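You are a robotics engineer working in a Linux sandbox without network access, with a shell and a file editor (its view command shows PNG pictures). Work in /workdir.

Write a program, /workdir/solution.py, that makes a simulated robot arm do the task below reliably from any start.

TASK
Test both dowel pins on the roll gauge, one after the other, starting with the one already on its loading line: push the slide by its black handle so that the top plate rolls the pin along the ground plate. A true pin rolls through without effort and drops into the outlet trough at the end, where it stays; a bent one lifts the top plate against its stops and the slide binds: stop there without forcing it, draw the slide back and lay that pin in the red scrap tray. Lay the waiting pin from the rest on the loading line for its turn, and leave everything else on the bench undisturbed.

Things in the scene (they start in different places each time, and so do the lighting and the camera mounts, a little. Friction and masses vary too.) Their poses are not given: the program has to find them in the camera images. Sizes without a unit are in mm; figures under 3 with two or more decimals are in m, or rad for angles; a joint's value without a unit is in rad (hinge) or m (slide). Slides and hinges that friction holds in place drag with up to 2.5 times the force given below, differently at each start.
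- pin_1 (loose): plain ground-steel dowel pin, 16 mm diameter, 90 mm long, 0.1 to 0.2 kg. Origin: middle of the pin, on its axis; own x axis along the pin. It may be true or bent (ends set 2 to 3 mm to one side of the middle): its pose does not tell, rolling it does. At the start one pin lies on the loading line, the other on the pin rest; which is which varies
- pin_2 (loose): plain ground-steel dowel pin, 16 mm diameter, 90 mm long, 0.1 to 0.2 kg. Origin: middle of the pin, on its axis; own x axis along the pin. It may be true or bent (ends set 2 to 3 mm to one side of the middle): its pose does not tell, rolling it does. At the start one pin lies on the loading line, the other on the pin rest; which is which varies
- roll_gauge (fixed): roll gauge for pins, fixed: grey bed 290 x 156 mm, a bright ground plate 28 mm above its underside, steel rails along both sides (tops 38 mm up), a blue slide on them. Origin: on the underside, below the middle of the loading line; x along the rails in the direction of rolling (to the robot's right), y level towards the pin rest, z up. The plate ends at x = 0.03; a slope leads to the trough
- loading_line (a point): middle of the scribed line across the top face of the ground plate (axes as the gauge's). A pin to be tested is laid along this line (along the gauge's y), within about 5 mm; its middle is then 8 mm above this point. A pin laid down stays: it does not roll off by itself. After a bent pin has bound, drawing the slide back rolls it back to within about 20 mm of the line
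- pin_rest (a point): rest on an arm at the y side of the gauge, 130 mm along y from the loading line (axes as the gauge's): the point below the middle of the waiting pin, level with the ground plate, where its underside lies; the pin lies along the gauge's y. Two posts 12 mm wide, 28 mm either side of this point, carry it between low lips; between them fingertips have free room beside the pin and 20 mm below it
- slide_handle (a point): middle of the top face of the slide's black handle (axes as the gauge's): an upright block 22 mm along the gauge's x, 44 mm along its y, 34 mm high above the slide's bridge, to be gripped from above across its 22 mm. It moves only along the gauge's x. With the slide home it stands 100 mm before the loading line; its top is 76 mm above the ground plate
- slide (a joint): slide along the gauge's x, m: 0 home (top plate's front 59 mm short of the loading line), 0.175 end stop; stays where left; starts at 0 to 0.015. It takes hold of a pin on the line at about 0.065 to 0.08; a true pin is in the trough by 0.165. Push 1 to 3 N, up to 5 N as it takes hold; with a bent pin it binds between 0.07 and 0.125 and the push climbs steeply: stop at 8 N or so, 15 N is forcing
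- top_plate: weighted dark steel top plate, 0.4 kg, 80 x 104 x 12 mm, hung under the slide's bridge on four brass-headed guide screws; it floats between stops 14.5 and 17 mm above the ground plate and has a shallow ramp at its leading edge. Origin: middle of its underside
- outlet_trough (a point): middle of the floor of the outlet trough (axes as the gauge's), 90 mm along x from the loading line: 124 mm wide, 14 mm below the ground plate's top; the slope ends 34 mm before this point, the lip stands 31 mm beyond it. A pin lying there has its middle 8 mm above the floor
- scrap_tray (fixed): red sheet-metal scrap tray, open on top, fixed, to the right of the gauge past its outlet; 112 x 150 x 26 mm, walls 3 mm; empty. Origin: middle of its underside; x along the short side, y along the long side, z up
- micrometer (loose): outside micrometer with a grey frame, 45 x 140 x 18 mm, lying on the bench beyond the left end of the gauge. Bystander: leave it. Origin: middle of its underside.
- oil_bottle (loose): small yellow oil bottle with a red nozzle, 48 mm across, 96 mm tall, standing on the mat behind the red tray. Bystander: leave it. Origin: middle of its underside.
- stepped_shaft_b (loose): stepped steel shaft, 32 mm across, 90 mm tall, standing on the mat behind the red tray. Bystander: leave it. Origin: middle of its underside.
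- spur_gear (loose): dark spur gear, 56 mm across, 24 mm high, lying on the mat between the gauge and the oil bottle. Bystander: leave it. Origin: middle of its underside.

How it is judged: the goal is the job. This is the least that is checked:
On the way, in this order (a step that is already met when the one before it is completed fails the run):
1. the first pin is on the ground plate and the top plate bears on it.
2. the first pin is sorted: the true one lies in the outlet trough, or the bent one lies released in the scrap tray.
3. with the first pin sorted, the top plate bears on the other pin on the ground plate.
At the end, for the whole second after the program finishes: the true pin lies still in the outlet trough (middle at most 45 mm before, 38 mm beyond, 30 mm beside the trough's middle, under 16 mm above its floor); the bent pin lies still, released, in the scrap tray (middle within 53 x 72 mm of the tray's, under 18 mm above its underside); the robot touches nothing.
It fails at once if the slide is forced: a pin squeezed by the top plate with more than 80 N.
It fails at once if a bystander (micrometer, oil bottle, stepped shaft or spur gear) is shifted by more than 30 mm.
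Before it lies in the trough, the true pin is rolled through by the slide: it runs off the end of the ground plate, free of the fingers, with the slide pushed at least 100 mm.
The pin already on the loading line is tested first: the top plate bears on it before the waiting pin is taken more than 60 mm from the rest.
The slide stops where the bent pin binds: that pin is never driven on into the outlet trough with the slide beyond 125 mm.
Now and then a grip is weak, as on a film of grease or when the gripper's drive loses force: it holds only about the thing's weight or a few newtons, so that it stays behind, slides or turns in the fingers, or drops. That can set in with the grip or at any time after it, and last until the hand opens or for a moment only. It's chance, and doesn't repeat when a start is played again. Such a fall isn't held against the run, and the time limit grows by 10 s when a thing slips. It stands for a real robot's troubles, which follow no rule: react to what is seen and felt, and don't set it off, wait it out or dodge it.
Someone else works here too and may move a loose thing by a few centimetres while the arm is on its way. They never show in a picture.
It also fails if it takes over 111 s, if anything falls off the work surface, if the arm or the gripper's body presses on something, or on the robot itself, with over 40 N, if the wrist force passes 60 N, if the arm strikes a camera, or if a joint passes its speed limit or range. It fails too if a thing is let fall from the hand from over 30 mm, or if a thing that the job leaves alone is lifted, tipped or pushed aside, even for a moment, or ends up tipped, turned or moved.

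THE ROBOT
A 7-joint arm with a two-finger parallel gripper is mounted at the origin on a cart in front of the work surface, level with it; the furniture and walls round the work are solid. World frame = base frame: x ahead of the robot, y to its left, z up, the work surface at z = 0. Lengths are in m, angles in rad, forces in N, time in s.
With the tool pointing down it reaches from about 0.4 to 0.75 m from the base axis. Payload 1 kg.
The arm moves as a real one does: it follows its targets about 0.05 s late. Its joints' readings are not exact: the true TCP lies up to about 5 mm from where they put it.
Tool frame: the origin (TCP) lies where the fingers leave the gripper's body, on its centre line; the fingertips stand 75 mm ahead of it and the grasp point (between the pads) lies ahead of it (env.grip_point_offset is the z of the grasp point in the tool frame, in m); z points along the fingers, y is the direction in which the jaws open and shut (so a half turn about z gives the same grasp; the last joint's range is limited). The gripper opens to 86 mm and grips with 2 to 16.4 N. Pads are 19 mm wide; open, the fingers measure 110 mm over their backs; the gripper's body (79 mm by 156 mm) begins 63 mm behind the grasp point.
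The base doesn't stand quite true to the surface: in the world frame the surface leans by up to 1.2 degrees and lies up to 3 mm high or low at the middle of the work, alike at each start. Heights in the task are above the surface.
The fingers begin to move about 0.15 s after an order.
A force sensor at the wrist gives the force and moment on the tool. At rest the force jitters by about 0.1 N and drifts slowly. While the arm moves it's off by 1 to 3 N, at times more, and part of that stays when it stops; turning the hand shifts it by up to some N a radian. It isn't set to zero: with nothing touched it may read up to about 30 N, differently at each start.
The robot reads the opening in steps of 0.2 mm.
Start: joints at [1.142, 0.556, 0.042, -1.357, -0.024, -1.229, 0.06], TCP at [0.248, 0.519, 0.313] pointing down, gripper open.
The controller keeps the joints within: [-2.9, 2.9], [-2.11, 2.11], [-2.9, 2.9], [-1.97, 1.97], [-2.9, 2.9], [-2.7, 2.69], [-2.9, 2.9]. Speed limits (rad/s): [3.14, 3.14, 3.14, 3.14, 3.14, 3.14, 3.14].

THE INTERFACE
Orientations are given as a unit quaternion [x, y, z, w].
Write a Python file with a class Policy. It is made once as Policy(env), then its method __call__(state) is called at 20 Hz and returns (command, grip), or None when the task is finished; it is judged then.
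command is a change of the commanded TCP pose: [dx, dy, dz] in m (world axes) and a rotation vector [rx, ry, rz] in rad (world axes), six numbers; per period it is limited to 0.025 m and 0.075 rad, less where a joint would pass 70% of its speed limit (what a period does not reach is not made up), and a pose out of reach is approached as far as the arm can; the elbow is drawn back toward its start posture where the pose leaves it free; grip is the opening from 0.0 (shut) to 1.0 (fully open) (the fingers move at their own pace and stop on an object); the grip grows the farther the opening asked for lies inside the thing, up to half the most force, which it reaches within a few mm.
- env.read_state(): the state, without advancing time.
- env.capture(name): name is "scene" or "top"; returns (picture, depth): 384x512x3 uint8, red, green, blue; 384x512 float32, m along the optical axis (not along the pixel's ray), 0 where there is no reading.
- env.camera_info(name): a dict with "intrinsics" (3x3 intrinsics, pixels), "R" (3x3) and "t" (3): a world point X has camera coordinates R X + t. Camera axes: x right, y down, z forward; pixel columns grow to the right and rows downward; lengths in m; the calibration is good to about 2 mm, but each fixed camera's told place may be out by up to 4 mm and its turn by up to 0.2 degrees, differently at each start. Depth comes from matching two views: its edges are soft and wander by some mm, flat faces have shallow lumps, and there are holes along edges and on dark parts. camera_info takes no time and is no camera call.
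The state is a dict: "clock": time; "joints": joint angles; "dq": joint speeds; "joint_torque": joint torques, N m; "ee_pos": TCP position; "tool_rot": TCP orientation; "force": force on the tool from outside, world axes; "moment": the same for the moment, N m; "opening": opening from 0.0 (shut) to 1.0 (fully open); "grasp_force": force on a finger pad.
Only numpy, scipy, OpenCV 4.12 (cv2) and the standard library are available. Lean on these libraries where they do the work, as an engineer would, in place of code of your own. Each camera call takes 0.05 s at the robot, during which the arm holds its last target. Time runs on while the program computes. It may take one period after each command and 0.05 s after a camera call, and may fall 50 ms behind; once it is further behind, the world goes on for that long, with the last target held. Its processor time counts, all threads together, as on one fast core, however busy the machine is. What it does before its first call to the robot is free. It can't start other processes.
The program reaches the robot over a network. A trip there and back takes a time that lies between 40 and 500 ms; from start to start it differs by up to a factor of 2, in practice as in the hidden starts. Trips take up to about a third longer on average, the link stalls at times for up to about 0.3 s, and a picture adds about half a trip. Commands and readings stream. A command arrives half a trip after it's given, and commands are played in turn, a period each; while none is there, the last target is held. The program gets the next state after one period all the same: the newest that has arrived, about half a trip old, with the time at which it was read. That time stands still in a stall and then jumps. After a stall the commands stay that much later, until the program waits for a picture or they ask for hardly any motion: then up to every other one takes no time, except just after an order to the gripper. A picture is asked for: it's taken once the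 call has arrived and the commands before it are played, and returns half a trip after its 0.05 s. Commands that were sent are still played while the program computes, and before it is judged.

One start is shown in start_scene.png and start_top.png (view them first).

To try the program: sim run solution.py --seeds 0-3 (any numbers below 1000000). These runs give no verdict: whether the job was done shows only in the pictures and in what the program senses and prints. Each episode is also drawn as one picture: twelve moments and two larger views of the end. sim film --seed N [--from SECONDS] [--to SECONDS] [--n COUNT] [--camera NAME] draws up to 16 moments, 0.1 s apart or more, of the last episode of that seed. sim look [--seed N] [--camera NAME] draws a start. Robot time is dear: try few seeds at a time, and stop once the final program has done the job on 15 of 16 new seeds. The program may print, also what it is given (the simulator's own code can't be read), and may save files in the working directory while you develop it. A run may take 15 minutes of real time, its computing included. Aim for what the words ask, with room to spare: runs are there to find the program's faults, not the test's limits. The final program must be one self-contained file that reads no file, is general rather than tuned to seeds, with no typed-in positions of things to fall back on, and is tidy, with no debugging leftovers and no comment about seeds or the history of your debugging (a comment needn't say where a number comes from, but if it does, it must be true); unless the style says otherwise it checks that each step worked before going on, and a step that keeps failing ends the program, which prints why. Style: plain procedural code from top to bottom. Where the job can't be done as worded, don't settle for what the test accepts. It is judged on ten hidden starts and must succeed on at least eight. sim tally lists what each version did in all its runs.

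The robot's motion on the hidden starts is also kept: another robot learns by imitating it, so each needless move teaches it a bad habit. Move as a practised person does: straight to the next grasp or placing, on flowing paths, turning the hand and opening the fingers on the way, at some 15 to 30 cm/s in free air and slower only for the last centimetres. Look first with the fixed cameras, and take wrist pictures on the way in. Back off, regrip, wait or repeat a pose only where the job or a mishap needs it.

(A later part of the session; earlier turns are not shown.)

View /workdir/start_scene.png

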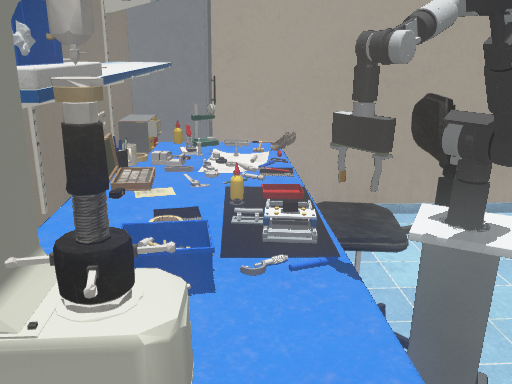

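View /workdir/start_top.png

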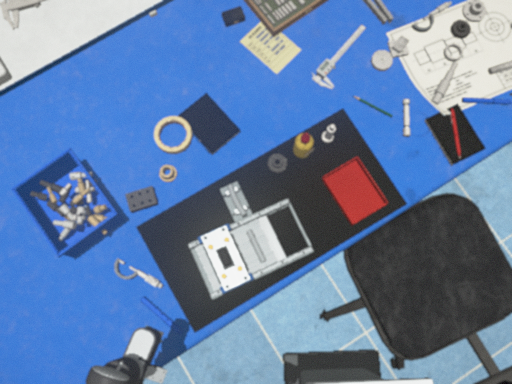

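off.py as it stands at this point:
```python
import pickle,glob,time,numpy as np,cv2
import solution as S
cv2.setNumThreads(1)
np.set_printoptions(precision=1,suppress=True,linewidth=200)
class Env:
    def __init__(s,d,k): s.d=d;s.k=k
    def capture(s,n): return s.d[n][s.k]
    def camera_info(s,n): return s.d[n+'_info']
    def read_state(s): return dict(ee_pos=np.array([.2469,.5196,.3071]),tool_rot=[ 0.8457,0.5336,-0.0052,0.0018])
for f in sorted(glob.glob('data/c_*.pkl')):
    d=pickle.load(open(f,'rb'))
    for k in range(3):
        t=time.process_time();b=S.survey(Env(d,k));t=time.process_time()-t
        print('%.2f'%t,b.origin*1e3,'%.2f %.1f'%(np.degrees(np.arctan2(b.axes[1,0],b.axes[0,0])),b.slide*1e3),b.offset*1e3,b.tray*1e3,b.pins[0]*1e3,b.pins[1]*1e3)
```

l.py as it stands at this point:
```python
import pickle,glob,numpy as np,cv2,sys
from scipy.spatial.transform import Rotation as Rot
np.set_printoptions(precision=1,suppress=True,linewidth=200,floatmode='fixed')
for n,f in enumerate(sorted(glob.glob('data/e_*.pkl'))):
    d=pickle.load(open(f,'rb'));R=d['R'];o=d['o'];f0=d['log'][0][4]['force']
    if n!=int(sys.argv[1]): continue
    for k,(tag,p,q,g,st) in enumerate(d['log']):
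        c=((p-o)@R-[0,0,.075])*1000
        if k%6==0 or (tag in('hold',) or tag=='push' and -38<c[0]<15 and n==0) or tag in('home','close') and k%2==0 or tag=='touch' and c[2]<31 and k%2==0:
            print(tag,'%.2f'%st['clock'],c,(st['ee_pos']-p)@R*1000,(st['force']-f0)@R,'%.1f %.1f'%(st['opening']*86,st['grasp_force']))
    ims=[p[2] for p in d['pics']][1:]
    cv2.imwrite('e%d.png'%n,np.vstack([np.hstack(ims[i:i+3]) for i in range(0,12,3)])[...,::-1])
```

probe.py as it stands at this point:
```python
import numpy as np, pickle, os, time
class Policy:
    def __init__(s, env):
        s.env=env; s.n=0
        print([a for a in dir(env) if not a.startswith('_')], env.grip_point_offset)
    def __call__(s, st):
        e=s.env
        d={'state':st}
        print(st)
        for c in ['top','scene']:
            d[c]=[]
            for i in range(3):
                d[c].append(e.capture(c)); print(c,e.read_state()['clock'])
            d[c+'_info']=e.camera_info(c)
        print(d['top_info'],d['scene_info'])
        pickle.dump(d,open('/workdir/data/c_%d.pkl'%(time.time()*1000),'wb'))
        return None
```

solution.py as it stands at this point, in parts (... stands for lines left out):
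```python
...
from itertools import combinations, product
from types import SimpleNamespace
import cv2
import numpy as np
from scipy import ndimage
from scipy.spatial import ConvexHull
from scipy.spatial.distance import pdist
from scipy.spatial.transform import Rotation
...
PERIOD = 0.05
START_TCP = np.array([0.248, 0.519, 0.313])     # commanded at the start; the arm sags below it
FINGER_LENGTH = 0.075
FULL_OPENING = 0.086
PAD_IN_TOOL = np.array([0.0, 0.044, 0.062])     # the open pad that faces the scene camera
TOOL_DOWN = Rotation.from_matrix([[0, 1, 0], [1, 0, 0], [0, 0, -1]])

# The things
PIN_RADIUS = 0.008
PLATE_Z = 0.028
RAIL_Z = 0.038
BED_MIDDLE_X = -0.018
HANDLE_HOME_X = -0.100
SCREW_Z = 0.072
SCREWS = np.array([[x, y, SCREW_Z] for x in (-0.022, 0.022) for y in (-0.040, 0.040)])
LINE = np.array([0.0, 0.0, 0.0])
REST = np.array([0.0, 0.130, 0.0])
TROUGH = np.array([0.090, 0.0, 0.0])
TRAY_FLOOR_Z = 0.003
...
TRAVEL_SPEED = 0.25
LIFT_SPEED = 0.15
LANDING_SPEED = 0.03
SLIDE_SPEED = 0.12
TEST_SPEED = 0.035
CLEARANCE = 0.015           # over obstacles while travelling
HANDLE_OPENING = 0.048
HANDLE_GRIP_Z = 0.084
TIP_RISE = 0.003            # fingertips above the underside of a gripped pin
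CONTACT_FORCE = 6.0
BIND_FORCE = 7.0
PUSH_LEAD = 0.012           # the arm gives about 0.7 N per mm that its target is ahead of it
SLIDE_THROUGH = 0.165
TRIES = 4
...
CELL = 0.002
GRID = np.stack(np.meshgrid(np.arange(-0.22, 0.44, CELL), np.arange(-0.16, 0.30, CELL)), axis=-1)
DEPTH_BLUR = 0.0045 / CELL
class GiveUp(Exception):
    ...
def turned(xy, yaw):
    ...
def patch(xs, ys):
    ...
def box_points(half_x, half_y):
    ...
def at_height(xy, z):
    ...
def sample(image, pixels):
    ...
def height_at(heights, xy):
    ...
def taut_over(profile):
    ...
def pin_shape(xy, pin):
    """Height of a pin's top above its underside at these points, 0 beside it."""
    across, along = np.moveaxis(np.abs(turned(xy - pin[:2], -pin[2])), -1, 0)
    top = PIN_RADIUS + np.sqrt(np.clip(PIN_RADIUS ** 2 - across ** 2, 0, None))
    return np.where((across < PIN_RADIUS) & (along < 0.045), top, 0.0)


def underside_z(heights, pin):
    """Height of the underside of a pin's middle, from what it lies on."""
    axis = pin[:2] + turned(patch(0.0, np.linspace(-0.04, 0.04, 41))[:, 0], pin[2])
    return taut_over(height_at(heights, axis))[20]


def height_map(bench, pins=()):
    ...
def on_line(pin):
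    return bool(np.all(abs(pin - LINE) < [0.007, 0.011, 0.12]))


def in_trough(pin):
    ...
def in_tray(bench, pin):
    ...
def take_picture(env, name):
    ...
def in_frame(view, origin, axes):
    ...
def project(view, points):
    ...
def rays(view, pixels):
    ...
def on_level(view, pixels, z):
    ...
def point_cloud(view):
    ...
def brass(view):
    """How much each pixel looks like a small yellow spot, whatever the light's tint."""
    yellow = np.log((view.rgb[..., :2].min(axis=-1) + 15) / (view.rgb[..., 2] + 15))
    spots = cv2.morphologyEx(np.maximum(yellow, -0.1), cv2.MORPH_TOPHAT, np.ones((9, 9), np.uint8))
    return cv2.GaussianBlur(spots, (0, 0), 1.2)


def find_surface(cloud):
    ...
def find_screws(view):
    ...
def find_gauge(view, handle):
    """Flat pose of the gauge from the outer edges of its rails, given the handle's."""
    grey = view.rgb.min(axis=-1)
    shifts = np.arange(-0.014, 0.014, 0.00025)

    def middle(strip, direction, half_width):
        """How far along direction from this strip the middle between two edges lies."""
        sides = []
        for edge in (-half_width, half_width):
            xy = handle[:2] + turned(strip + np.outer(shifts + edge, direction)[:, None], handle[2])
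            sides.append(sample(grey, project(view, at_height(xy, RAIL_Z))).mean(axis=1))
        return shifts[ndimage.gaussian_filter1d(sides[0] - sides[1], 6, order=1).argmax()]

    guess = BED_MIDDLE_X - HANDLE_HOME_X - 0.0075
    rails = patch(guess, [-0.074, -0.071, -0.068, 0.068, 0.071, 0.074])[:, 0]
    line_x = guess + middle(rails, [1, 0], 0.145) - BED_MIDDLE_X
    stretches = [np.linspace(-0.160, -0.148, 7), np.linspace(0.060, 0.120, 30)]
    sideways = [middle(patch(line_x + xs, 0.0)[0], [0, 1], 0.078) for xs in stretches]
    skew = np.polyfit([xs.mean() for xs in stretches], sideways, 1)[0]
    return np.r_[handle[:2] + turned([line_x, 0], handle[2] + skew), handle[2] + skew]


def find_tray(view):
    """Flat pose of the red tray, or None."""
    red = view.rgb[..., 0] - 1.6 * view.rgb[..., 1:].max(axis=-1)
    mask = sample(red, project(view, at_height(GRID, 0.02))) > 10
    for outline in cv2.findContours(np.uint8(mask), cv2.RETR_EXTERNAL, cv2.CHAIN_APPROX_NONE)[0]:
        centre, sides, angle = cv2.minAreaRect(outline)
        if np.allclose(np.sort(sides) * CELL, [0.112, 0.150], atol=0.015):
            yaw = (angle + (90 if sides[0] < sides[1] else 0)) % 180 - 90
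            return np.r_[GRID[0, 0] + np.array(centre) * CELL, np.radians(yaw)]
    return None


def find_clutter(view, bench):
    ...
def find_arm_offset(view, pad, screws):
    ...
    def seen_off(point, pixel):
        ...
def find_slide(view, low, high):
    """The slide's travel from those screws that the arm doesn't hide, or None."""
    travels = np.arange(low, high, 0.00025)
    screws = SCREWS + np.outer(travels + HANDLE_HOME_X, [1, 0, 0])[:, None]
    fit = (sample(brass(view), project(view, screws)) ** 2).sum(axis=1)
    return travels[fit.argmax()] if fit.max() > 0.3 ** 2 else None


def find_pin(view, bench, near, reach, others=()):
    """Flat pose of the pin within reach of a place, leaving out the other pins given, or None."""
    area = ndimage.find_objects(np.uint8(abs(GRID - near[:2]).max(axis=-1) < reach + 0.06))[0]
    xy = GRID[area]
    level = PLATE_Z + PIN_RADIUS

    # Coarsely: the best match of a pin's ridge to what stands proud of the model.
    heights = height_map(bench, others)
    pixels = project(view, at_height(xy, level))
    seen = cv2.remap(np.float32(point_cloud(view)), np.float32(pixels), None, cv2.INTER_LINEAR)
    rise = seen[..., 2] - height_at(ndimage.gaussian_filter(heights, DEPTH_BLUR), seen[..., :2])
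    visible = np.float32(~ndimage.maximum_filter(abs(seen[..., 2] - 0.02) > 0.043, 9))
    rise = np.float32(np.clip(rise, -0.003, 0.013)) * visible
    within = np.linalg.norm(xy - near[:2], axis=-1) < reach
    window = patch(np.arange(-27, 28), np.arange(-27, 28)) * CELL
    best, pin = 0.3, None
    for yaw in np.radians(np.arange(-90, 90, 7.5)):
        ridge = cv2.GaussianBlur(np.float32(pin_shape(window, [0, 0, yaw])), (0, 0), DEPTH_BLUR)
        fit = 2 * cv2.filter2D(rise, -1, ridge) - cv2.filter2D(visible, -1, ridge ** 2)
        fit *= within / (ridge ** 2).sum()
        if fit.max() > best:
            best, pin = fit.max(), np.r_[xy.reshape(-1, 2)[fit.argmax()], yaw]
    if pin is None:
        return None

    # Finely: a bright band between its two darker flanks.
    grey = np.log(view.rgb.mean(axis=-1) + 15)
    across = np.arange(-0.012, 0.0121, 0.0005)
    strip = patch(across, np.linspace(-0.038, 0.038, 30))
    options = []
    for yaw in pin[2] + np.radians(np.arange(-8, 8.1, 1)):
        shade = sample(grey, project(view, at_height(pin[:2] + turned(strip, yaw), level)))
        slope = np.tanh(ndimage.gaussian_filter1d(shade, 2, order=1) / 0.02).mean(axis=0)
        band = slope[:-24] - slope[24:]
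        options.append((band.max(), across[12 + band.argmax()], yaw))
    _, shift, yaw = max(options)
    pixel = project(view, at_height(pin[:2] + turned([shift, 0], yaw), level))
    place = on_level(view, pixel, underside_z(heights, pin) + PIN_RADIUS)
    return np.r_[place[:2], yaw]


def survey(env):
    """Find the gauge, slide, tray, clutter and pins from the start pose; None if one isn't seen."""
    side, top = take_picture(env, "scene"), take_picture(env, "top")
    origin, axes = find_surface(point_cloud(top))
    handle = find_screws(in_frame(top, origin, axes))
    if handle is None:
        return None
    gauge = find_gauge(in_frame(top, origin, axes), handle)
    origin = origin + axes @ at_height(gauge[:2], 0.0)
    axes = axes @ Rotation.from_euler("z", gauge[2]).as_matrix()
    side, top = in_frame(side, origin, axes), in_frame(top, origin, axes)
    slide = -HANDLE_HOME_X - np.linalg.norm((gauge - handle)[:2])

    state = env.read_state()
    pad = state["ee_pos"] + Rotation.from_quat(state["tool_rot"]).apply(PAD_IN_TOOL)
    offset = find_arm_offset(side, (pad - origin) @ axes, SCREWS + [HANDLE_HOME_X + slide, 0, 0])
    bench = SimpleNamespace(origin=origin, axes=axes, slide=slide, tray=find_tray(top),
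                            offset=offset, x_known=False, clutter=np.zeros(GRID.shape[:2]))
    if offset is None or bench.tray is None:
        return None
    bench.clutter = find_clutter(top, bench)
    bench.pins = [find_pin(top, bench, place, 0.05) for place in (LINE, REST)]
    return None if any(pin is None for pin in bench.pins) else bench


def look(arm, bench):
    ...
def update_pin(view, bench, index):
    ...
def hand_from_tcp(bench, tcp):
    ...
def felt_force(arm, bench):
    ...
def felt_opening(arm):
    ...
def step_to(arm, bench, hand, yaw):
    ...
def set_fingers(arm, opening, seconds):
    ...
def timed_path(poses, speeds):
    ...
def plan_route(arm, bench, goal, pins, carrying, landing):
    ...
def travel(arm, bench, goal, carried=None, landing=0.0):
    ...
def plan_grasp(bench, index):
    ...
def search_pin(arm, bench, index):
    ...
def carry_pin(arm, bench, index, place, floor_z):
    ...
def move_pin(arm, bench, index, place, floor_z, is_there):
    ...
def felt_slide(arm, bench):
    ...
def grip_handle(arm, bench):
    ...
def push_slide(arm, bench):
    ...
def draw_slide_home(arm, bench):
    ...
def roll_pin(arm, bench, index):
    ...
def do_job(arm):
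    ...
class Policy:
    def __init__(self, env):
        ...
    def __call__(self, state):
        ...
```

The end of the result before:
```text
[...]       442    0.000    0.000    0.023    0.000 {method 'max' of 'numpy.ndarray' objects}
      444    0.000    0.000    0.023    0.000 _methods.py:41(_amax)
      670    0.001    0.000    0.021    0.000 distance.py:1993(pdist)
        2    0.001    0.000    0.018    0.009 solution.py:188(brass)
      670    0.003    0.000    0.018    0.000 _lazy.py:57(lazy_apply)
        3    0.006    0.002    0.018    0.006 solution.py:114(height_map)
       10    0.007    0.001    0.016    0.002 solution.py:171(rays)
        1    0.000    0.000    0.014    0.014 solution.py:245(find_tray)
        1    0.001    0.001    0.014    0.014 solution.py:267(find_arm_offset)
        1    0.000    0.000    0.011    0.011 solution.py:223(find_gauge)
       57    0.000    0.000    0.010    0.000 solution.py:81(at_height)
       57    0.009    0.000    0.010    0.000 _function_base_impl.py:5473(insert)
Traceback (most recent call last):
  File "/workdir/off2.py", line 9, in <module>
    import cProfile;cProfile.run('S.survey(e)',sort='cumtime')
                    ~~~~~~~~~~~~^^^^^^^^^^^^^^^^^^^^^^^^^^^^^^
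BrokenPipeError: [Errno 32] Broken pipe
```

```bash
cd /workdir; python3 - <<'E'
s=open('solution.py').read()
a=s.index("    within = np.linalg.norm(xy - near[:2]");b=s.index("def survey(env)")
s=s[:a]+'''    within = np.linalg.norm(xy - near[:2], axis=-1) < reach
    best, pin = 0.3, None
    for yaw, ridge in PIN_RIDGES:
        fit = 2 * cv2.filter2D(rise, -1, ridge) - cv2.filter2D(visible, -1, ridge ** 2)
        fit *= within / (ridge ** 2).sum()
        if fit.max() > best:
            best, pin = fit.max(), np.r_[xy.reshape(-1, 2)[fit.argmax()], yaw]
    if pin is None:
        return None

    # Finely: the band in which the shading changes across the pin and not along it.
    grey = np.log(view.rgb[..., 1] + 15)
    across = np.arange(-0.018, 0.0181, 0.0005)
    strip = patch(across, np.linspace(-0.036, 0.036, 30))
    options = []
    for yaw in pin[2] + np.radians(np.arange(-7, 7.1, 1)):
        shade = sample(grey, project(view, at_height(pin[:2] + turned(strip, yaw), level)))
        lines = np.tanh(abs(ndimage.gaussian_filter(shade, (3, 2), order=(0, 1))) / 0.01)
        band = ndimage.gaussian_filter1d(lines.mean(axis=0), 10) - (across / 0.014) ** 2
        options.append((band.max(), across[band.argmax()], yaw))
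    _, shift, yaw = max(options)
    pixel = project(view, at_height(pin[:2] + turned([shift, 0], yaw), level))
    place = on_level(view, pixel, underside_z(heights, pin) + PIN_RADIUS)
    return np.r_[place[:2], yaw]


'''+s[b:]
s=s.replace('''def underside_z(''','''# How a pin at each yaw shows in the depth picture
PIN_RIDGES = [(yaw, ndimage.gaussian_filter(
    np.float32(pin_shape(patch(range(-27, 28), range(-27, 28)) * CELL, [0, 0, yaw])), DEPTH_BLUR))
    for yaw in np.radians(np.arange(-90, 90, 7.5))]


def underside_z(''',1)
s=s.replace("view.rgb[..., :2].min(axis=-1)","np.minimum(view.rgb[..., 0], view.rgb[..., 1])").replace("view.rgb.min(axis=-1)","view.rgb[..., 0]").replace("view.rgb[..., 1:].max(axis=-1)","view.rgb[..., 1]")
open('solution.py','w').write(s)
E
cat >> off.py <<'E'
for f in sorted(glob.glob('data/e_*.pkl')):
    d=pickle.load(open(f,'rb'));P=d['pics']
    mk=lambda p:Env({'top':[p[2:4]],'top_info':p[4],'scene':[P[1][2:4]],'scene_info':P[1][4]},0)
    b=S.survey(mk(P[0]))
    for p in P:
        if p[1]=='top':
            v=S.in_frame(S.take_picture(mk(p),'top'),b.origin,b.axes);s=S.find_slide(v,-.005,.18)
            if s is not None: b.slide=s
            r=[S.find_pin(v,b,q,.04) for q in (S.LINE,S.REST,S.TROUGH)]+[S.find_pin(v,b,S.LINE,.6,b.pins)]
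            print(p[0],s,[None if q is None else q*1e3 for q in r])
E
OMP_NUM_THREADS=1 python3 off.py | cut -c1-5,70-; OMP_NUM_THREADS=1 python3 off.py | tail -14
```

```text
0.29 0.7] [ 0.5 -3.9 52.4] [  1.  132.   17.5]
0.25 0.7] [ 0.5  0.1 34.9] [  1. 134.   0.]
0.25 3.2] [ 0.5 -1.9 34.9] [  1.  132.   17.5]
0.27 205.4] [  3.    4.  -17.5] [  1.5 138.    0. ]
0.27 201.8] [  4.5   4.  -34.9] [  1.5 136.    0. ]
0.28 205.4] [  4.5   6.  -34.9] [  1.5 132.    0. ]
0.26 ] [6. 0. 0.] [ -1.5 134.   17.5]
0.26 ] [6. 2. 0.] [  0.5 132.   17.5]
0.27 ] [2.5 2.  0. ] [  0.5 132.   17.5]
0.28 .9] [-4.  -4.  17.5] [ -2.  136.  -17.5]
0.28 .6] [-2.5  2.   0. ] [ -2.  142.1 -69.8]
0.28 .1] [-4. -4.  0.] [  0.  138.1 -52.4]
0.28 6.2] [4. 0. 0.] [ -1.5 134.  -34.9]
0.27 ] [1.5 2.  0. ] [ -1.5 132.  -34.9]
0.28 0.6] [3.5 4.  0. ] [ -3.5 134.  -34.9]
0.28  [-4.5  6.   0. ] [ -0.5 136.  -26.2]
0.27 .4] [-4.5  4.   0. ] [ -0.5 134.    0. ]
0.26 .3] [-2.5  4.  17.5] [  -2.5  141.7 -139.6]
 0.01,  17.5]), None, array([344.9,  36.4,  87.3])]
close 1. , 132. ,  17.5]), None, array([342.7,  36. , 122.2])]
open  1. , 130. , -17.5]), array([132.6,  11.3,   0. ]), array([   89.5,    85.3, -1640.6])]
up 0.0. , -17.5]), array([132.6,   9.3,  52.4]), array([   97.8,    83.8, -1588.2])]
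over  array([340.7,  50.1, 122.2])]
touch, array([343.1,  42.2,  87.3])]
rest  array([131.6,  -3. ,  34.9])]
 0.015]), None, array([ 310.1,   76.7, -802.9])]
close  17.5]), None, array([410.3,  76.9, 305.4])]
open  134. ,  17.5]), None, array([302.5,  60.7, 122.2])]
up -034. ,  17.5]), None, array([412.8,  65.1, 296.7])]
over , array([410.7,  79.4, 226.9])]
touche, array([307. ,  58.1,  52.4])]
rest 84. ])]
 0.011500000000000014 [array([ 0.5, -3.9, 52.4]), array([  1. , 132. ,  17.5]), None, array([344.9,  36.4,  87.3])]
close 0.009500000000000012 [array([   0.5,   -4.1, -122.2]), array([  1. , 132. ,  17.5]), None, array([342.7,  36. , 122.2])]
open 0.0010000000000000052 [array([  -1. ,   -2.1, -122.2]), array([  1. , 130. , -17.5]), array([132.6,  11.3,   0. ]), array([   89.5,    85.3, -1640.6])]
up 0.0010000000000000052 [array([ 1.5, -5.9, 69.8]), array([  1. , 130. , -17.5]), array([132.6,   9.3,  52.4]), array([   97.8,    83.8, -1588.2])]
over 0.0012500000000000054 [None, array([  1. , 138.1, 104.7]), None, array([340.7,  50.1, 122.2])]
touch 0.0012500000000000054 [None, array([  1. , 144.1,  69.8]), None, array([343.1,  42.2,  87.3])]
rest 0.0010000000000000052 [None, None, array([131.6,  -3. ,  34.9]), array([131.6,  -3. ,  34.9])]
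 0.010750000000000013 [array([6., 0., 0.]), array([ -1.5, 134. ,  17.5]), None, array([ 310.1,   76.7, -802.9])]
close 0.010500000000000013 [array([4., 2., 0.]), array([ -1.5, 132. ,  17.5]), None, array([410.3,  76.9, 305.4])]
open -0.0002499999999999959 [array([ 4. , -2. , 34.9]), array([ -1.5, 134. ,  17.5]), None, array([302.5,  60.7, 122.2])]
up -0.0004999999999999961 [array([ 6. ,  0. , 17.5]), array([ -3. , 134. ,  17.5]), None, array([412.8,  65.1, 296.7])]
over -0.0002499999999999959 [None, array([ -1.5, 140. ,  34.9]), None, array([410.7,  79.4, 226.9])]
touch 0.00025000000000000456 [None, array([ -1.5, 134. ,  17.5]), None, array([307. ,  58.1,  52.4])]
rest -0.0002499999999999959 [None, None, None, array([423. ,  63.3, 384. ])]
```

```bash
cd /workdir; python3 - <<'E'
s=open('solution.py').read()
a=s.index("def find_pin(");b=s.index("def survey(env)")
s=s[:a]+'''def expected_heights(view, heights, xy):
    """The model's heights as the depth camera sees them along its rays through xy at PIN_Z."""
    eye, _ = rays(view, xy[0, 0])
    cells = np.float32((xy - GRID[0, 0]) / CELL)
    lean = np.float32((eye[:2] - xy) / (eye[2] - PIN_Z) / CELL)
    heights, expected = np.float32(heights), np.zeros(xy.shape[:2])
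    for z in np.arange(0.0, 0.08, 0.003, dtype=np.float32):
        top = cv2.remap(heights, cells + lean * (z - PIN_Z), None, cv2.INTER_NEAREST)
        expected = np.where(top > z, np.minimum(top, z + 0.003), expected)
    return ndimage.gaussian_filter(expected, DEPTH_BLUR)


def find_ridge(view, heights, near, reach):
    """Rough flat pose, at PIN_Z, of a pin-shaped ridge of steel above the model, or None."""
    xy = GRID[ndimage.find_objects(np.uint8(np.hypot(*(GRID - near[:2]).T).T < reach + 0.06))[0]]
    pixels = project(view, at_height(xy, PIN_Z))
    seen = sample(point_cloud(view)[..., 2], pixels)
    visible = np.float32(~ndimage.maximum_filter(abs(seen - 0.02) > 0.043, 7))
    steel = ndimage.maximum_filter(sample(np.minimum(view.rgb[..., 0], view.rgb[..., 2]), pixels) > 80, 3)
    rise = np.clip(seen - expected_heights(view, heights, xy), -0.003, 0.013)
    rise = np.float32(rise * steel * visible)
    within = np.linalg.norm(xy - near[:2], axis=-1) < reach
    best, pin = 0.35, None
    for yaw, ridge in PIN_RIDGES:
        fit = 2 * cv2.filter2D(rise, -1, ridge) - cv2.filter2D(visible, -1, ridge ** 2)
        fit *= within / (ridge ** 2).sum()
        if fit.max() > best:
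            best, pin = fit.max(), np.r_[xy.reshape(-1, 2)[fit.argmax()], yaw]
    return pin


def sharpen_pin(view, pin):
    """Improve a rough pose from the lines of shading along the pin and the edges at its ends."""
    grey = np.log(view.rgb[..., 1] + 15)

    def shading(pose, across, along):
        xy = pose[:2] + turned(patch(across, along), pose[2])
        return sample(grey, project(view, at_height(xy, PIN_Z)))

    shifts = np.arange(-0.018, 0.0181, 0.0005)
    options = []
    for yaw in pin[2] + np.radians(np.arange(-12, 12.1, 1)):
        shade = shading(np.r_[pin[:2], yaw], shifts, np.linspace(-0.036, 0.036, 30))
        lines = np.tanh(ndimage.gaussian_filter(shade, (2, 2), order=(0, 1)) / 0.008).mean(axis=0) ** 2
        fit = ndimage.gaussian_filter1d(lines, 10) - (shifts / 0.014) ** 2
        options.append((fit.max(), shifts[fit.argmax()], yaw))
    _, across, yaw = max(options)
    pin = np.r_[pin[:2] + turned([across, 0], yaw), yaw]

    fit = -(shifts / 0.014) ** 2
    for end in (-0.045, 0.045):
        shade = shading(pin, np.linspace(-0.005, 0.005, 5), end + shifts).mean(axis=1)
        edge = np.tanh(abs(ndimage.gaussian_filter1d(shade, 2, order=1)) / 0.015)
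        fit += ndimage.gaussian_filter1d(edge, 5)
    return pin + np.r_[turned([0, shifts[fit.argmax()]], yaw), 0]


def find_pin(view, bench, near, reach, others=()):
    """Flat pose of the pin within reach of a place, leaving out the other pins given, or None."""
    heights = height_map(bench, others)
    pin = find_ridge(view, heights, near, reach)
    if pin is None:
        return None
    pin = sharpen_pin(view, pin)
    pixel = project(view, at_height(pin[:2], PIN_Z))
    return np.r_[on_level(view, pixel, underside_z(heights, pin) + PIN_RADIUS)[:2], pin[2]]


'''+s[b:]
s=s.replace("RAIL_Z = 0.038\n","PIN_Z = PLATE_Z + PIN_RADIUS\nRAIL_Z = 0.038\n")
open('solution.py','w').write(s)
E
sed -i "s/print('%.2f'%t,b.origin.*/print('%.2f'%t,b.pins[0]*1e3,b.pins[1]*1e3)/" off.py; OMP_NUM_THREADS=1 python3 off.py
```

```text
0.28 [ 0.4 -1.9 34.9] [  0.5 134.5 -17.5]
0.24 [ 0.5  2.5 17.5] [  0.  135.  -17.5]
0.25 [ 0.5 -0.9 34.9] [  0.  134.5 -17.5]
0.26 [  3.    4.5 -17.5] [  1.5 131.5 -17.5]
0.24 [  4.5   4.  -17.5] [  1.4 131.4 -34.9]
0.25 [  4.5   5.  -34.9] [  1.5 131.5 -17.5]
0.25 [ 6.5 -2.  17.5] [ -1.  133.5   0. ]
0.26 [ 6.5 -2.   0. ] [  0.5 133.    0. ]
0.25 [ 2.  -1.5  0. ] [  0.5 133.    0. ]
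0.25 [-4.  -3.5  0. ] [ -1.  135.  -17.5]
0.25 [-3.  -2.5  0. ] [ -1.1 135.5 -34.9]
0.24 [-4.5 -3.5  0. ] [  0.5 134.5 -17.5]
0.23 [3.5 0.  0. ] [ -1.  134.  -17.5]
0.24 [1.5 0.5 0. ] [ -1.  133.5 -17.5]
0.24 [3.5 1.  0. ] [ -2.5 134.5 -17.5]
0.25 [-4.5  4.  17.5] [ -0.5 134.5  -8.7]
0.25 [-4.5  3.5 17.5] [ -0.5 135.  -17.5]
0.25 [-2.5  3.5 17.5] [ -2.2 136.5 -52.4]
 0.011500000000000014 [array([ 0.4, -1.9, 34.9]), array([  0.5, 134.5, -17.5]), None, None]
close 0.009500000000000012 [array([  2.1,  -0.1, -17.5]), array([  0. , 134.5, -17.5]), None, None]
open 0.0010000000000000052 [array([-0. , -0.9, 34.9]), array([  0. , 134.5, -17.5]), None, None]
up 0.0010000000000000052 [array([ 2.4, -1. , 17.5]), array([  0. , 134.5, -17.5]), None, None]
over 0.0012500000000000054 [None, array([ -0.5, 136.5, -17.5]), None, None]
touch 0.0012500000000000054 [None, array([  0.5, 135.5, -17.5]), None, None]
rest 0.0010000000000000052 [None, None, None, None]
 0.010750000000000013 [array([ 6.5, -2. , 17.5]), array([ -1. , 133.5,   0. ]), None, None]
close 0.010500000000000013 [array([ 5.6, -2. , 17.5]), array([ -1., 133.,   0.]), None, None]
open -0.0002499999999999959 [array([ 4. , -2. , 34.9]), array([ -1. , 133.5,   0. ]), None, None]
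up -0.0004999999999999961 [array([ 6. , -2. , 17.5]), array([ -2.5, 134. ,   0. ]), None, None]
over -0.0002499999999999959 [None, array([ -1., 137.,   0.]), None, None]
touch 0.00025000000000000456 [None, array([ -1. , 133.5,   0. ]), None, None]
rest -0.0002499999999999959 [None, None, None, None]
```

```bash
cd /workdir; python3 - <<'E'
s=open('solution.py').read()
s=s.replace("[0.007, 0.011, 0.12]","[0.010, 0.013, 0.14]")
s=s.replace("def shading(pose, across, along):","def shading(pose, across, along, z):").replace("        return sample(grey, project(view, at_height(xy, PIN_Z)))","        return sample(grey, project(view, at_height(xy, z)))")
s=s.replace("np.linspace(-0.036, 0.036, 30))","np.linspace(-0.036, 0.036, 30), PIN_Z)").replace("end + shifts).mean","end + shifts, PIN_Z + PIN_RADIUS).mean")
open('solution.py','w').write(s)
E
cat > wrap.txt <<'E'

import pickle as _pk, time as _tm
_Base = Policy
class _Env:
    def __init__(s,e): s.e=e; s.pics=[]
    def capture(s,n):
        r=s.e.capture(n); s.pics.append((n,*r,s.e.camera_info(n),s.e.read_state())); return r
    def __getattr__(s,n): return getattr(s.e,n)
class Policy(_Base):
    def __init__(s,env):
        s.e=_Env(env); super().__init__(s.e); s.log=[]; s.b=None
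    def fault(s,tag,r,b): return r
    def __call__(s,st):
        try: r=super().__call__(st)
        except Exception:
            import traceback; print(traceback.format_exc()); r=None
        g=s.job; tag=[]
        if g.gi_frame: s.b=g.gi_frame.f_locals.get('bench')
        while g is not None: tag.append(g.__name__); g=g.gi_yieldfrom
        b=s.b; tag='/'.join(tag[-2:])
        if r is not None: r=s.fault(tag,r,b)
        if b: s.log.append(dict(tag=tag,t=st['clock'],cmd=hand_from_tcp(b,s.arm.tcp),pos=hand_from_tcp(b,st['ee_pos']),f=st['force']@b.axes,m=st['moment']@b.axes,op=st['opening']*86,gf=st['grasp_force'],want=s.arm.opening,pins=np.array(b.pins),slide=b.slide,off=b.offset.copy(),npic=len(s.e.pics)))
        if r is None:
            fn='data/r_%d.pkl'%(_tm.time()*1000%1e8); print(fn, None if b is None else (b.offset*1e3).round(1))
            _pk.dump(dict(log=s.log,pics=s.e.pics,b=b),open('/workdir/'+fn,'wb'))
        return r
E
cat > show.py <<'E'
import pickle,sys,numpy as np,itertools
np.set_printoptions(precision=1,suppress=True,linewidth=200,floatmode='fixed')
fs=[a for a in sys.argv[1:] if a.endswith('pkl')];det=[a for a in sys.argv[1:] if not a.endswith('pkl')]
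for f in fs:
    L=pickle.load(open(f,'rb'))['log'];f0=np.median([l['f'] for l in L[15:35]],0);print('==',f);pp=None
    for tag,g in itertools.groupby(L,lambda l:l['tag']):
        g=list(g);F=np.array([l['f'] for l in g])-f0;l=g[-1]
        print('%-28s %5.2f'%(tag,g[0]['t']),l['cmd']*1e3,'F',F.min(0),F.max(0),'op %.1f s %.1f'%(l['op'],l['slide']*1e3),'' if pp is not None and np.allclose(pp,l['pins']) else (l['pins'].ravel()*1e3).round().astype(int));pp=l['pins']
        if any(d in tag for d in det):
            for l in g[::3]: print('     %.2f'%l['t'],l['cmd']*1e3,l['pos']*1e3,l['f']-f0,'%.1f'%l['op'])
E
cat solution.py wrap.txt > dev.py; sim run dev.py --seeds 0-3; python3 show.py data/r_*.pkl
```

```text
seed 0: ran (53.07 s, 2.12 s of it while the program computed)
  peaks (forces smoothed over 0.04 s; joint_speed as a share of its limit): {'wrist_N': 13.4, 'joint_speed': 0.34}
  printed:
    pin 1 is not on the loading line
    pin 1 is not on the loading line
    pin 1 is bent: the slide bound
    pin 2 is not on the loading line
    pin 2 is not on the loading line
    pin 2 is true: it rolled through
    data/r_15430592.pkl [ 0.  -3.7  1. ]
seed 1: ran (30.87 s, 0.98 s of it while the program computed)
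  peaks (forces smoothed over 0.04 s; joint_speed as a share of its limit): {'wrist_N': 16.52, 'joint_speed': 0.34}
  printed:
    pin 1 is true: it rolled through
    pin 2 is bent: the slide bound
    data/r_15387502.pkl [ 9.5  1.3 10.6]
seed 2: ran (42.05 s, 1.14 s of it while the program computed)
  peaks (forces smoothed over 0.04 s; joint_speed as a share of its limit): {'wrist_N': 15.97, 'joint_speed': 0.35}
  printed:
    pin 1 is not on the loading line
    pin 1 is not on the loading line
    pin 1 is bent: the slide bound
    pin 2 is true: it rolled through
    data/r_15411543.pkl [ 2.2 -1.5  2.1]
seed 3: ran (29.13 s, 0.85 s of it while the program computed)
  peaks (forces smoothed over 0.04 s; joint_speed as a share of its limit): {'wrist_N': 14.6, 'joint_speed': 0.34}
  printed:
    pin 1 is bent: the slide bound
    pin 2 is true: it rolled through
    data/r_15377602.pkl [1.9 3.5 2.8]
seed 0 drawn, picture: /workdir/pics/film_12_0.png
seed 1 drawn, picture: /workdir/pics/film_12_1.png
seed 2 drawn, picture: /workdir/pics/film_12_2.png
seed 3 drawn, picture: /workdir/pics/film_12_3.png
4 run
== data/r_15377602.pkl
grip_handle/travel            0.00 [-89.8   0.0  84.0] F [-2.1 -1.7 -1.3] [1.3 1.7 1.2] op 47.9 s 10.2 [  7  -2   0   1 132   0]
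grip_handle/set_fingers       2.73 [-89.8   0.0  84.0] F [-0.3 -0.7 -0.9] [0.1 0.7 0.2] op 47.9 s 10.2 
roll_pin/push_slide           3.14 [ 0.6  0.0 84.0] F [ -6.9  -6.1 -14.7] [ 1.7  3.2 -0.4] op 22.5 s 88.7 [  7  -2  17  -1 132   0]
do_job/draw_slide_home        6.50 [-101.0    0.0   84.0] F [ -9.7  -6.7 -14.0] [ 1.9 -2.6 -4.0] op 22.3 s 89.5 
draw_slide_home/set_fingers   8.05 [-101.0    0.0   84.0] F [ 1.7 -5.7 -4.2] [ 1.7 -5.7 -3.8] op 22.3 s 89.5 
carry_pin/travel              8.16 [ 2.1 -2.0 31.0] F [-1.2 -5.9 -4.6] [2.3 1.0 1.6] op 46.0 s -0.5 [  2  -2  17  -1 133   0]
carry_pin/set_fingers        10.51 [ 2.1 -2.0 31.0] F [-0.7 -0.3 -0.8] [0.1 0.1 0.1] op 46.0 s -0.5 
carry_pin/travel             10.93 [370.8  28.3   6.5] F [-3.0 -1.8 -3.3] [2.5 2.3 0.1] op 15.9 s -0.5 
carry_pin/set_fingers        13.23 [370.8  28.3   6.5] F [-1.0 -1.0 -2.4] [ 0.6  0.5 -1.2] op 15.9 s -0.5 [371  28 272  -1 133   0]
carry_pin/travel             13.54 [  0.5 132.0  31.0] F [-4.2 -2.4 -2.3] [4.6 1.3 1.5] op 46.0 s -0.5 [371  28 272   1 132   0]
carry_pin/set_fingers        16.88 [  0.5 132.0  31.0] F [-1.6  0.0 -0.7] [0.3 0.5 0.3] op 46.0 s -0.5 
carry_pin/travel             17.27 [ 0.0  0.0 31.5] F [-1.0 -0.9 -3.1] [1.2 1.6 0.7] op 15.7 s -0.5 
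carry_pin/set_fingers        18.66 [ 0.0  0.0 31.5] F [-0.9 -1.2 -2.6] [-0.1  1.7 -0.8] op 15.7 s -0.5 [371  28 272   0   0   0]
grip_handle/travel           18.97 [-100.5   -0.0   84.0] F [-1.8 -1.4 -1.7] [1.8 0.7 1.0] op 47.9 s -0.5 
grip_handle/set_fingers      20.40 [-100.5   -0.0   84.0] F [-0.3 -0.5 -0.8] [0.6 0.4 0.3] op 47.9 s -0.5 
roll_pin/push_slide          20.87 [71.2 -0.0 84.0] F [-2.9 -4.2 -0.2] [ 0.8  0.1 12.1] op 22.5 s 162.9 [377  33 279   3  -1  17]
do_job/set_fingers           26.62 [71.2 -0.0 84.0] F [-1.0 -3.3  6.8] [ 0.5 -2.9  9.6] op 22.5 s 166.8 
do_job                       26.93 [ 71.2   0.0 134.0] F [-0.4 -3.2 -1.8] [0.5 1.2 9.3] op 47.9 s 166.8 
== data/r_15387502.pkl
grip_handle/travel            0.00 [-94.3  -0.0  84.0] F [-2.9 -1.2 -0.7] [1.3 1.4 1.7] op 47.9 s 5.7 [ -3  -3   0  -1 135 -35]
grip_handle/set_fingers       2.89 [-94.3  -0.0  84.0] F [-0.4 -1.5 -0.6] [ 0.1 -0.6  0.4] op 47.9 s 5.7 
roll_pin/push_slide           3.35 [71.3 -0.0 84.0] F [ -4.4  -7.1 -14.4] [4.5 3.4 0.2] op 22.3 s 163.9 [ -3  -4   0   0 134 -17]
do_job/draw_slide_home        8.86 [-101.0   -0.0   84.0] F [ -1.6 -11.9 -13.9] [ 4.1 -4.0 -0.2] op 22.3 s 167.0 
draw_slide_home/set_fingers  10.33 [-101.0   -0.0   84.0] F [  2.1  -5.2 -11.3] [  2.3  -5.2 -10.7] op 22.3 s 167.0 
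carry_pin/travel             10.43 [ -1.1 134.0  31.0] F [-1.6 -5.4 -9.4] [2.3 0.3 1.6] op 46.0 s -1.5 [115  -1   0  -1 134 -17]
carry_pin/set_fingers        13.15 [ -1.1 134.0  31.0] F [-0.7 -1.2 -0.2] [ 0.5 -0.3  0.4] op 46.0 s -1.5 
carry_pin/travel             13.53 [ 0.0  0.0 31.5] F [-1.0 -2.5 -3.2] [0.4 1.2 0.4] op 15.9 s -1.5 
carry_pin/set_fingers        14.94 [ 0.0  0.0 31.5] F [ 0.0 -2.1 -2.3] [ 0.3  0.6 -1.2] op 15.9 s -1.5 [115  -1   0   0   0   0]
grip_handle/travel           15.23 [-101.5   -0.0   84.0] F [-1.6 -2.0 -2.4] [ 1.7 -0.2  0.9] op 47.9 s -1.5 
grip_handle/set_fingers      16.67 [-101.5   -0.0   84.0] F [-0.4 -1.2 -0.8] [ 0.9 -0.6  0.3] op 47.9 s -1.5 
roll_pin/push_slide          17.16 [-0.6 -0.0 84.0] F [-6.1 -4.1 -0.5] [ 2.2 -0.2 14.6] op 22.5 s 87.5 [115  -1   0   0  -2  17]
do_job/draw_slide_home       21.66 [-101.0   -0.0   84.0] F [-7.4 -4.0 -4.9] [ 2.7  5.3 14.0] op 22.3 s 87.5 
draw_slide_home/set_fingers  23.29 [-101.0   -0.0   84.0] F [ 1.4  4.1 -5.0] [ 1.8  4.8 -4.4] op 22.3 s 87.5 
carry_pin/travel             23.39 [-1.5 -1.0 31.0] F [-2.0 -1.8 -5.0] [2.1 4.6 2.4] op 46.0 s -1.5 [115  -2   0  -1  -1   0]
carry_pin/set_fingers        25.75 [-1.5 -1.0 31.0] F [-0.1 -0.9 -0.5] [ 0.3 -0.4 -0.0] op 46.0 s -1.5 
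carry_pin/travel             26.14 [321.4   3.4   6.5] F [-5.0 -2.7 -3.4] [5.4 0.7 0.0] op 15.9 s -1.5 
carry_pin/set_fingers        28.25 [321.4   3.4   6.5] F [-0.5 -1.7 -2.8] [ 1.7 -0.5 -1.6] op 15.9 s -1.5 [115  -2   0 321   3 -67]
do_job                       28.57 [321.4   3.4  56.5] F [-1.3 -2.3 -2.0] [ 0.7 -0.3  0.1] op 47.9 s -1.5 
== data/r_15411543.pkl
grip_handle/travel            0.00 [-89.0   0.0  84.0] F [-1.6 -1.6 -1.2] [1.6 1.2 1.1] op 47.9 s 11.0 [  0   1  17   0 134 -17]
grip_handle/set_fingers       2.87 [-89.0   0.0  84.0] F [-0.3 -0.8 -0.6] [ 0.4 -0.0  0.3] op 45.0 s 11.0 
roll_pin/draw_slide_home      3.31 [-101.0   -0.0   84.0] F [  0.7  -0.1 -12.2] [1.6 2.4 0.3] op 22.3 s 9.5 [ -2 -15 122   0 133 -17]
draw_slide_home/set_fingers   4.30 [-101.0   -0.0   84.0] F [  1.8   3.1 -11.7] [  1.9   3.7 -11.3] op 22.3 s 9.5 
carry_pin/travel              4.40 [ -2.4 -14.9  31.0] F [ -2.1  -1.3 -11.6] [1.3 3.9 1.9] op 46.0 s 1.0 
carry_pin/set_fingers         6.44 [ -2.4 -14.9  31.0] F [-0.2 -0.7  0.0] [0.5 0.1 0.8] op 45.8 s 1.0 
carry_pin/travel              6.84 [ 0.0  0.0 31.5] F [-0.6 -2.9 -3.0] [1.1 1.7 2.6] op 15.9 s 1.0 
carry_pin/set_fingers         7.84 [ 0.0  0.0 31.5] F [ 0.0 -0.9 -1.9] [ 0.5 -0.2 -1.2] op 15.9 s 1.0 [  0   0   0   0 133 -17]
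grip_handle/travel            8.15 [-99.0  -0.0  84.0] F [-1.2 -1.2 -2.0] [1.9 1.1 1.4] op 47.9 s 1.0 
grip_handle/set_fingers       9.56 [-99.0  -0.0  84.0] F [-0.2 -0.6 -0.6] [0.6 0.1 0.3] op 47.9 s 1.0 
roll_pin/draw_slide_home     10.05 [-101.0   -0.0   84.0] F [ 0.2 -1.4  0.4] [ 0.8 -0.3  2.2] op 22.3 s 1.1 [  5  14 -35   0 133 -17]
draw_slide_home/set_fingers  10.93 [-101.0   -0.0   84.0] F [ 1.0 -1.3  2.8] [ 1.2 -1.1  2.9] op 22.3 s 1.1 
carry_pin/travel             11.03 [ 5.1 14.4 31.0] F [-1.6 -1.3 -0.7] [1.7 0.6 3.0] op 46.0 s 1.0 
carry_pin/set_fingers        13.05 [ 5.1 14.4 31.0] F [-0.2 -0.6 -0.0] [0.8 0.1 1.0] op 44.6 s 1.0 
carry_pin/travel             13.48 [ 0.0  0.0 31.5] F [-1.9 -1.7 -3.2] [0.8 1.6 2.0] op 15.9 s 1.0 
carry_pin/set_fingers        14.42 [ 0.0  0.0 31.5] F [-0.2 -1.0 -2.0] [ 0.6  0.1 -1.6] op 15.9 s 1.0 [  0   0   0   0 133 -17]
grip_handle/travel           14.72 [-99.0  -0.0  84.0] F [-1.7 -1.4 -2.0] [0.9 0.5 1.9] op 47.9 s 1.0 
grip_handle/set_fingers      16.18 [-99.0  -0.0  84.0] F [-0.3 -0.6 -0.6] [1.2 0.2 0.3] op 40.6 s 1.0 
roll_pin/push_slide          16.59 [-0.7  0.0 84.0] F [-7.2 -3.3  0.1] [ 2.8 -0.1 12.5] op 22.5 s 87.6 [  4   1  17   0 134 -17]
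do_job/draw_slide_home       19.82 [-101.0    0.0   84.0] F [-9.1 -3.4 -5.9] [ 1.8  4.9 12.1] op 22.3 s 88.1 
draw_slide_home/set_fingers  21.43 [-101.0    0.0   84.0] F [ 1.2  4.8 -5.7] [ 1.4  4.8 -5.7] op 22.3 s 88.1 
carry_pin/travel             21.54 [ 2.8  0.6 31.0] F [-1.6 -1.6 -5.4] [3.0 5.3 1.8] op 46.0 s 1.0 [  3   1  35   0 134 -17]
carry_pin/set_fingers        23.77 [ 2.8  0.6 31.0] F [ 0.1 -0.5  0.4] [0.5 0.0 1.9] op 45.8 s 1.0 
carry_pin/travel             24.15 [291.6  16.0   6.5] F [-3.7 -1.8 -3.1] [4.7 1.2 1.1] op 15.9 s 1.0 
carry_pin/set_fingers        26.17 [291.6  16.0   6.5] F [-0.7 -1.0 -2.2] [ 0.7  0.1 -1.6] op 15.9 s 1.0 [292  16 111   0 134 -17]
carry_pin/travel             26.37 [  0.0 133.0  31.0] F [-1.3 -1.6 -2.2] [2.1 0.9 1.5] op 46.0 s 1.0 [292  16 111   0 133 -17]
carry_pin/set_fingers        29.49 [  0.0 133.0  31.0] F [ 0.0 -0.4  0.0] [0.5 0.0 0.3] op 46.0 s 1.0 
carry_pin/travel             29.89 [ 0.0  0.0 31.5] F [-0.6 -4.2 -4.1] [2.6 4.7 0.7] op 15.7 s 1.0 
carry_pin/set_fingers        31.28 [ 0.0  0.0 31.5] F [-0.1 -1.1 -3.0] [ 0.9  0.6 -0.8] op 15.7 s 1.0 [292  16 111   0   0   0]
grip_handle/travel           31.57 [-99.0  -0.0  84.0] F [-2.3 -1.7 -2.3] [1.0 0.7 1.6] op 47.9 s 1.0 
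grip_handle/set_fingers      33.00 [-99.0  -0.0  84.0] F [-0.2 -0.9 -0.8] [0.5 0.8 0.3] op 47.9 s 1.0 
roll_pin/push_slide          33.48 [71.3 -0.0 84.0] F [-4.5 -3.9  0.0] [ 3.0  0.1 12.5] op 22.3 s 163.1 [294  21 113   1  -2  17]
do_job/set_fingers           39.60 [71.3 -0.0 84.0] F [-0.4 -0.3  2.7] [0.3 0.7 4.6] op 22.3 s 166.0 
do_job                       39.88 [ 71.3  -0.0 134.0] F [-0.5 -1.4 -1.3] [0.6 1.1 2.7] op 47.9 s 166.0 
== data/r_15430592.pkl
grip_handle/travel            0.00 [-91.0   0.0  84.0] F [-3.0 -1.6 -0.7] [3.0 1.5 0.9] op 47.9 s 9.0 [  4   3 -17   1 130 -35]
grip_handle/set_fingers       2.98 [-91.0   0.0  84.0] F [ 0.6  0.1 -0.7] [1.5 0.9 0.4] op 47.9 s 9.0 
roll_pin/draw_slide_home      3.41 [-101.0   -0.0   84.0] F [ 1.2 -0.0 -8.2] [2.1 2.4 0.1] op 22.3 s 9.7 [  4   3 -17   3 130 -17]
draw_slide_home/set_fingers   4.60 [-101.0   -0.0   84.0] F [  1.7   2.1 -10.3] [ 3.0  2.3 -8.8] op 22.3 s 9.7 
search_pin/travel             4.71 [-120.0    0.0  125.0] F [  0.5  -0.7 -10.4] [3.0 2.2 0.5] op 47.9 s -2.4 
grip_handle/travel            5.76 [-102.4   -0.0   84.0] F [-0.0 -0.3 -0.3] [2.0 1.1 1.4] op 47.9 s -2.4 [  3   5 -35   1 130 -35]
grip_handle/set_fingers       7.10 [-102.4   -0.0   84.0] F [ 0.4  0.4 -0.8] [1.5 1.0 0.4] op 47.9 s -2.4 
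roll_pin/draw_slide_home      7.54 [-101.0   -0.0   84.0] F [ 1.0  1.0 -1.5] [7.5 1.5 0.0] op 22.3 s 2.5 [  6   4 157   1 130 -17]
draw_slide_home/set_fingers   8.46 [-101.0   -0.0   84.0] F [ 7.2  1.1 -0.5] [ 7.3  1.2 -0.3] op 22.3 s 2.5 
carry_pin/travel              8.57 [ 6.2  4.4 31.0] F [-0.8 -0.7 -1.0] [6.6 1.2 1.9] op 46.0 s -3.0 
carry_pin/set_fingers        10.66 [ 6.2  4.4 31.0] F [-0.1 -0.4  0.3] [1.2 0.4 2.5] op 46.0 s -3.0 
carry_pin/travel             11.06 [-0.0 -0.0 31.5] F [-0.0 -1.7 -3.7] [2.4 2.2 2.1] op 15.9 s -3.0 
carry_pin/set_fingers        12.06 [-0.0 -0.0 31.5] F [ 0.8  0.1 -2.3] [ 1.4  0.8 -1.5] op 15.9 s -3.0 [  0   0   0   1 130 -17]
grip_handle/travel           12.35 [-103.0   -0.0   84.0] F [-0.8 -0.7 -1.6] [3.6 1.6 1.5] op 47.9 s -3.0 
grip_handle/set_fingers      13.79 [-103.0   -0.0   84.0] F [ 0.5 -0.2 -0.0] [1.3 0.5 0.4] op 47.9 s -3.0 
roll_pin/push_slide          14.20 [-1.3  0.0 84.0] F [-4.7 -0.9 -3.5] [9.7 4.4 3.5] op 22.3 s 87.6 [  2   3 122   1 130 -35]
do_job/draw_slide_home       17.22 [-101.0   -0.0   84.0] F [-9.1 -2.2  0.4] [3.8 1.6 9.1] op 22.3 s 88.0 
draw_slide_home/set_fingers  18.75 [-101.0   -0.0   84.0] F [ 1.7 -1.1  7.3] [ 4.0 -0.6  8.9] op 22.3 s 88.0 
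carry_pin/travel             18.86 [-1.1 -0.1 31.0] F [-0.4 -1.3 -1.3] [3.3 1.2 9.3] op 46.0 s 1.2 [  -1    0 -192    1  130  -35]
carry_pin/set_fingers        21.10 [-1.1 -0.1 31.0] F [1.2 0.3 0.1] [1.9 0.8 2.4] op 46.0 s 1.2 
carry_pin/travel             21.53 [258.7 -14.2   6.5] F [-5.7 -1.6 -3.2] [7.5 3.5 4.9] op 15.9 s 1.2 
carry_pin/set_fingers        23.44 [258.7 -14.2   6.5] F [ 1.1 -0.4 -2.4] [ 2.1  1.4 -1.2] op 15.9 s 1.2 [ 259  -14 -202    1  130  -35]
carry_pin/travel             23.73 [  1.4 129.9  31.0] F [-2.1 -2.0 -1.7] [5.4 1.5 1.2] op 46.0 s 1.2 
carry_pin/set_fingers        26.82 [  1.4 129.9  31.0] F [ 0.4 -0.1 -0.2] [1.6 0.8 0.2] op 46.0 s 1.2 
carry_pin/travel             27.25 [-0.0 -0.0 31.5] F [ 0.4 -1.0 -3.3] [2.0 2.9 0.8] op 15.7 s 1.2 
carry_pin/set_fingers        28.42 [-0.0 -0.0 31.5] F [ 0.7 -1.0 -2.1] [ 1.3  1.5 -0.4] op 15.7 s 1.2 [ 259  -14 -202    0    0    0]
grip_handle/travel           28.93 [-98.8  -0.0  84.0] F [ 0.0 -0.4 -2.3] [1.8 1.4 1.7] op 47.9 s 1.2 
grip_handle/set_fingers      30.40 [-98.8  -0.0  84.0] F [ 0.6  0.1 -0.5] [1.7 1.5 1.1] op 47.9 s 1.2 
roll_pin/draw_slide_home     30.84 [-101.0   -0.0   84.0] F [0.9 0.7 0.4] [4.8 1.2 0.6] op 22.3 s 2.8 [ 262  -14 -201    0    0    0]
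draw_slide_home/set_fingers  32.03 [-101.0   -0.0   84.0] F [5.4 1.2 0.6] [5.6 1.3 0.6] op 22.3 s 2.8 
search_pin/travel            32.12 [-120.0    0.0  125.0] F [ 0.4 -0.4 -1.3] [5.5 2.0 0.7] op 47.9 s -5.3 
carry_pin/travel             33.28 [-0.3 13.5 31.0] F [-3.2 -2.0 -1.4] [3.8 2.7 4.0] op 46.0 s -5.3 [ 262  -14 -183    0   13   35]
carry_pin/set_fingers        35.36 [-0.3 13.5 31.0] F [ 0.7  0.1 -0.0] [1.7 0.6 2.9] op 46.0 s -5.3 
carry_pin/travel             35.78 [-0.0 -0.0 31.5] F [ 0.5 -1.1 -3.2] [2.0 2.2 2.2] op 15.9 s -5.3 
carry_pin/set_fingers        36.72 [-0.0 -0.0 31.5] F [ 1.0 -0.5 -1.8] [ 1.5  1.7 -1.4] op 15.9 s -5.3 [ 262  -14 -183    0    0    0]
grip_handle/travel           37.02 [-105.3   -0.0   84.0] F [-0.4 -0.6 -2.0] [2.4 2.2 1.9] op 47.9 s -5.3 
grip_handle/set_fingers      38.48 [-105.3   -0.0   84.0] F [ 0.5  0.1 -0.6] [1.6 0.8 0.2] op 47.9 s -5.3 
roll_pin/draw_slide_home     38.81 [-101.0   -0.0   84.0] F [ 1.0  0.6 -4.8] [9.3 3.0 0.0] op 22.3 s 2.2 [ 264  -14 -201    3  -15   70]
draw_slide_home/set_fingers  39.93 [-101.0   -0.0   84.0] F [ 5.8  2.2 -4.1] [ 8.1  2.8 -3.5] op 22.3 s 2.2 
carry_pin/travel             40.03 [  3.2 -14.6  31.0] F [-0.2 -1.2 -3.6] [5.1 2.3 1.2] op 46.0 s -2.8 
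carry_pin/set_fingers        42.17 [  3.2 -14.6  31.0] F [ 0.3 -0.2 -0.2] [1.5 0.8 2.4] op 46.0 s -2.8 
carry_pin/travel             42.54 [-0.0 -0.0 31.5] F [-0.2 -0.7 -4.7] [1.6 2.2 1.5] op 15.7 s -2.8 
carry_pin/set_fingers        43.49 [-0.0 -0.0 31.5] F [ 0.8 -0.1 -1.9] [ 1.5  1.1 -1.1] op 15.7 s -2.8 [ 264  -14 -201    0    0    0]
grip_handle/travel           43.81 [-102.8   -0.0   84.0] F [-0.3 -0.6 -2.2] [2.6 1.6 1.5] op 47.9 s -2.8 
grip_handle/set_fingers      45.25 [-102.8   -0.0   84.0] F [ 0.4  0.1 -0.5] [1.3 0.7 0.2] op 47.9 s -2.8 
roll_pin/push_slide          45.72 [71.4 -0.0 84.0] F [-3.0 -0.4 -2.8] [9.4 4.1 3.5] op 22.3 s 158.9 [ 262  -14 -192    4    1   52]
do_job/set_fingers           50.52 [71.4 -0.0 84.0] F [0.1 2.3 0.8] [1.8 3.4 2.8] op 22.3 s 165.5 
do_job                       50.73 [ 71.4  -0.0 134.0] F [ 0.6 -0.5 -1.5] [1.5 2.4 2.6] op 47.9 s 165.5
```

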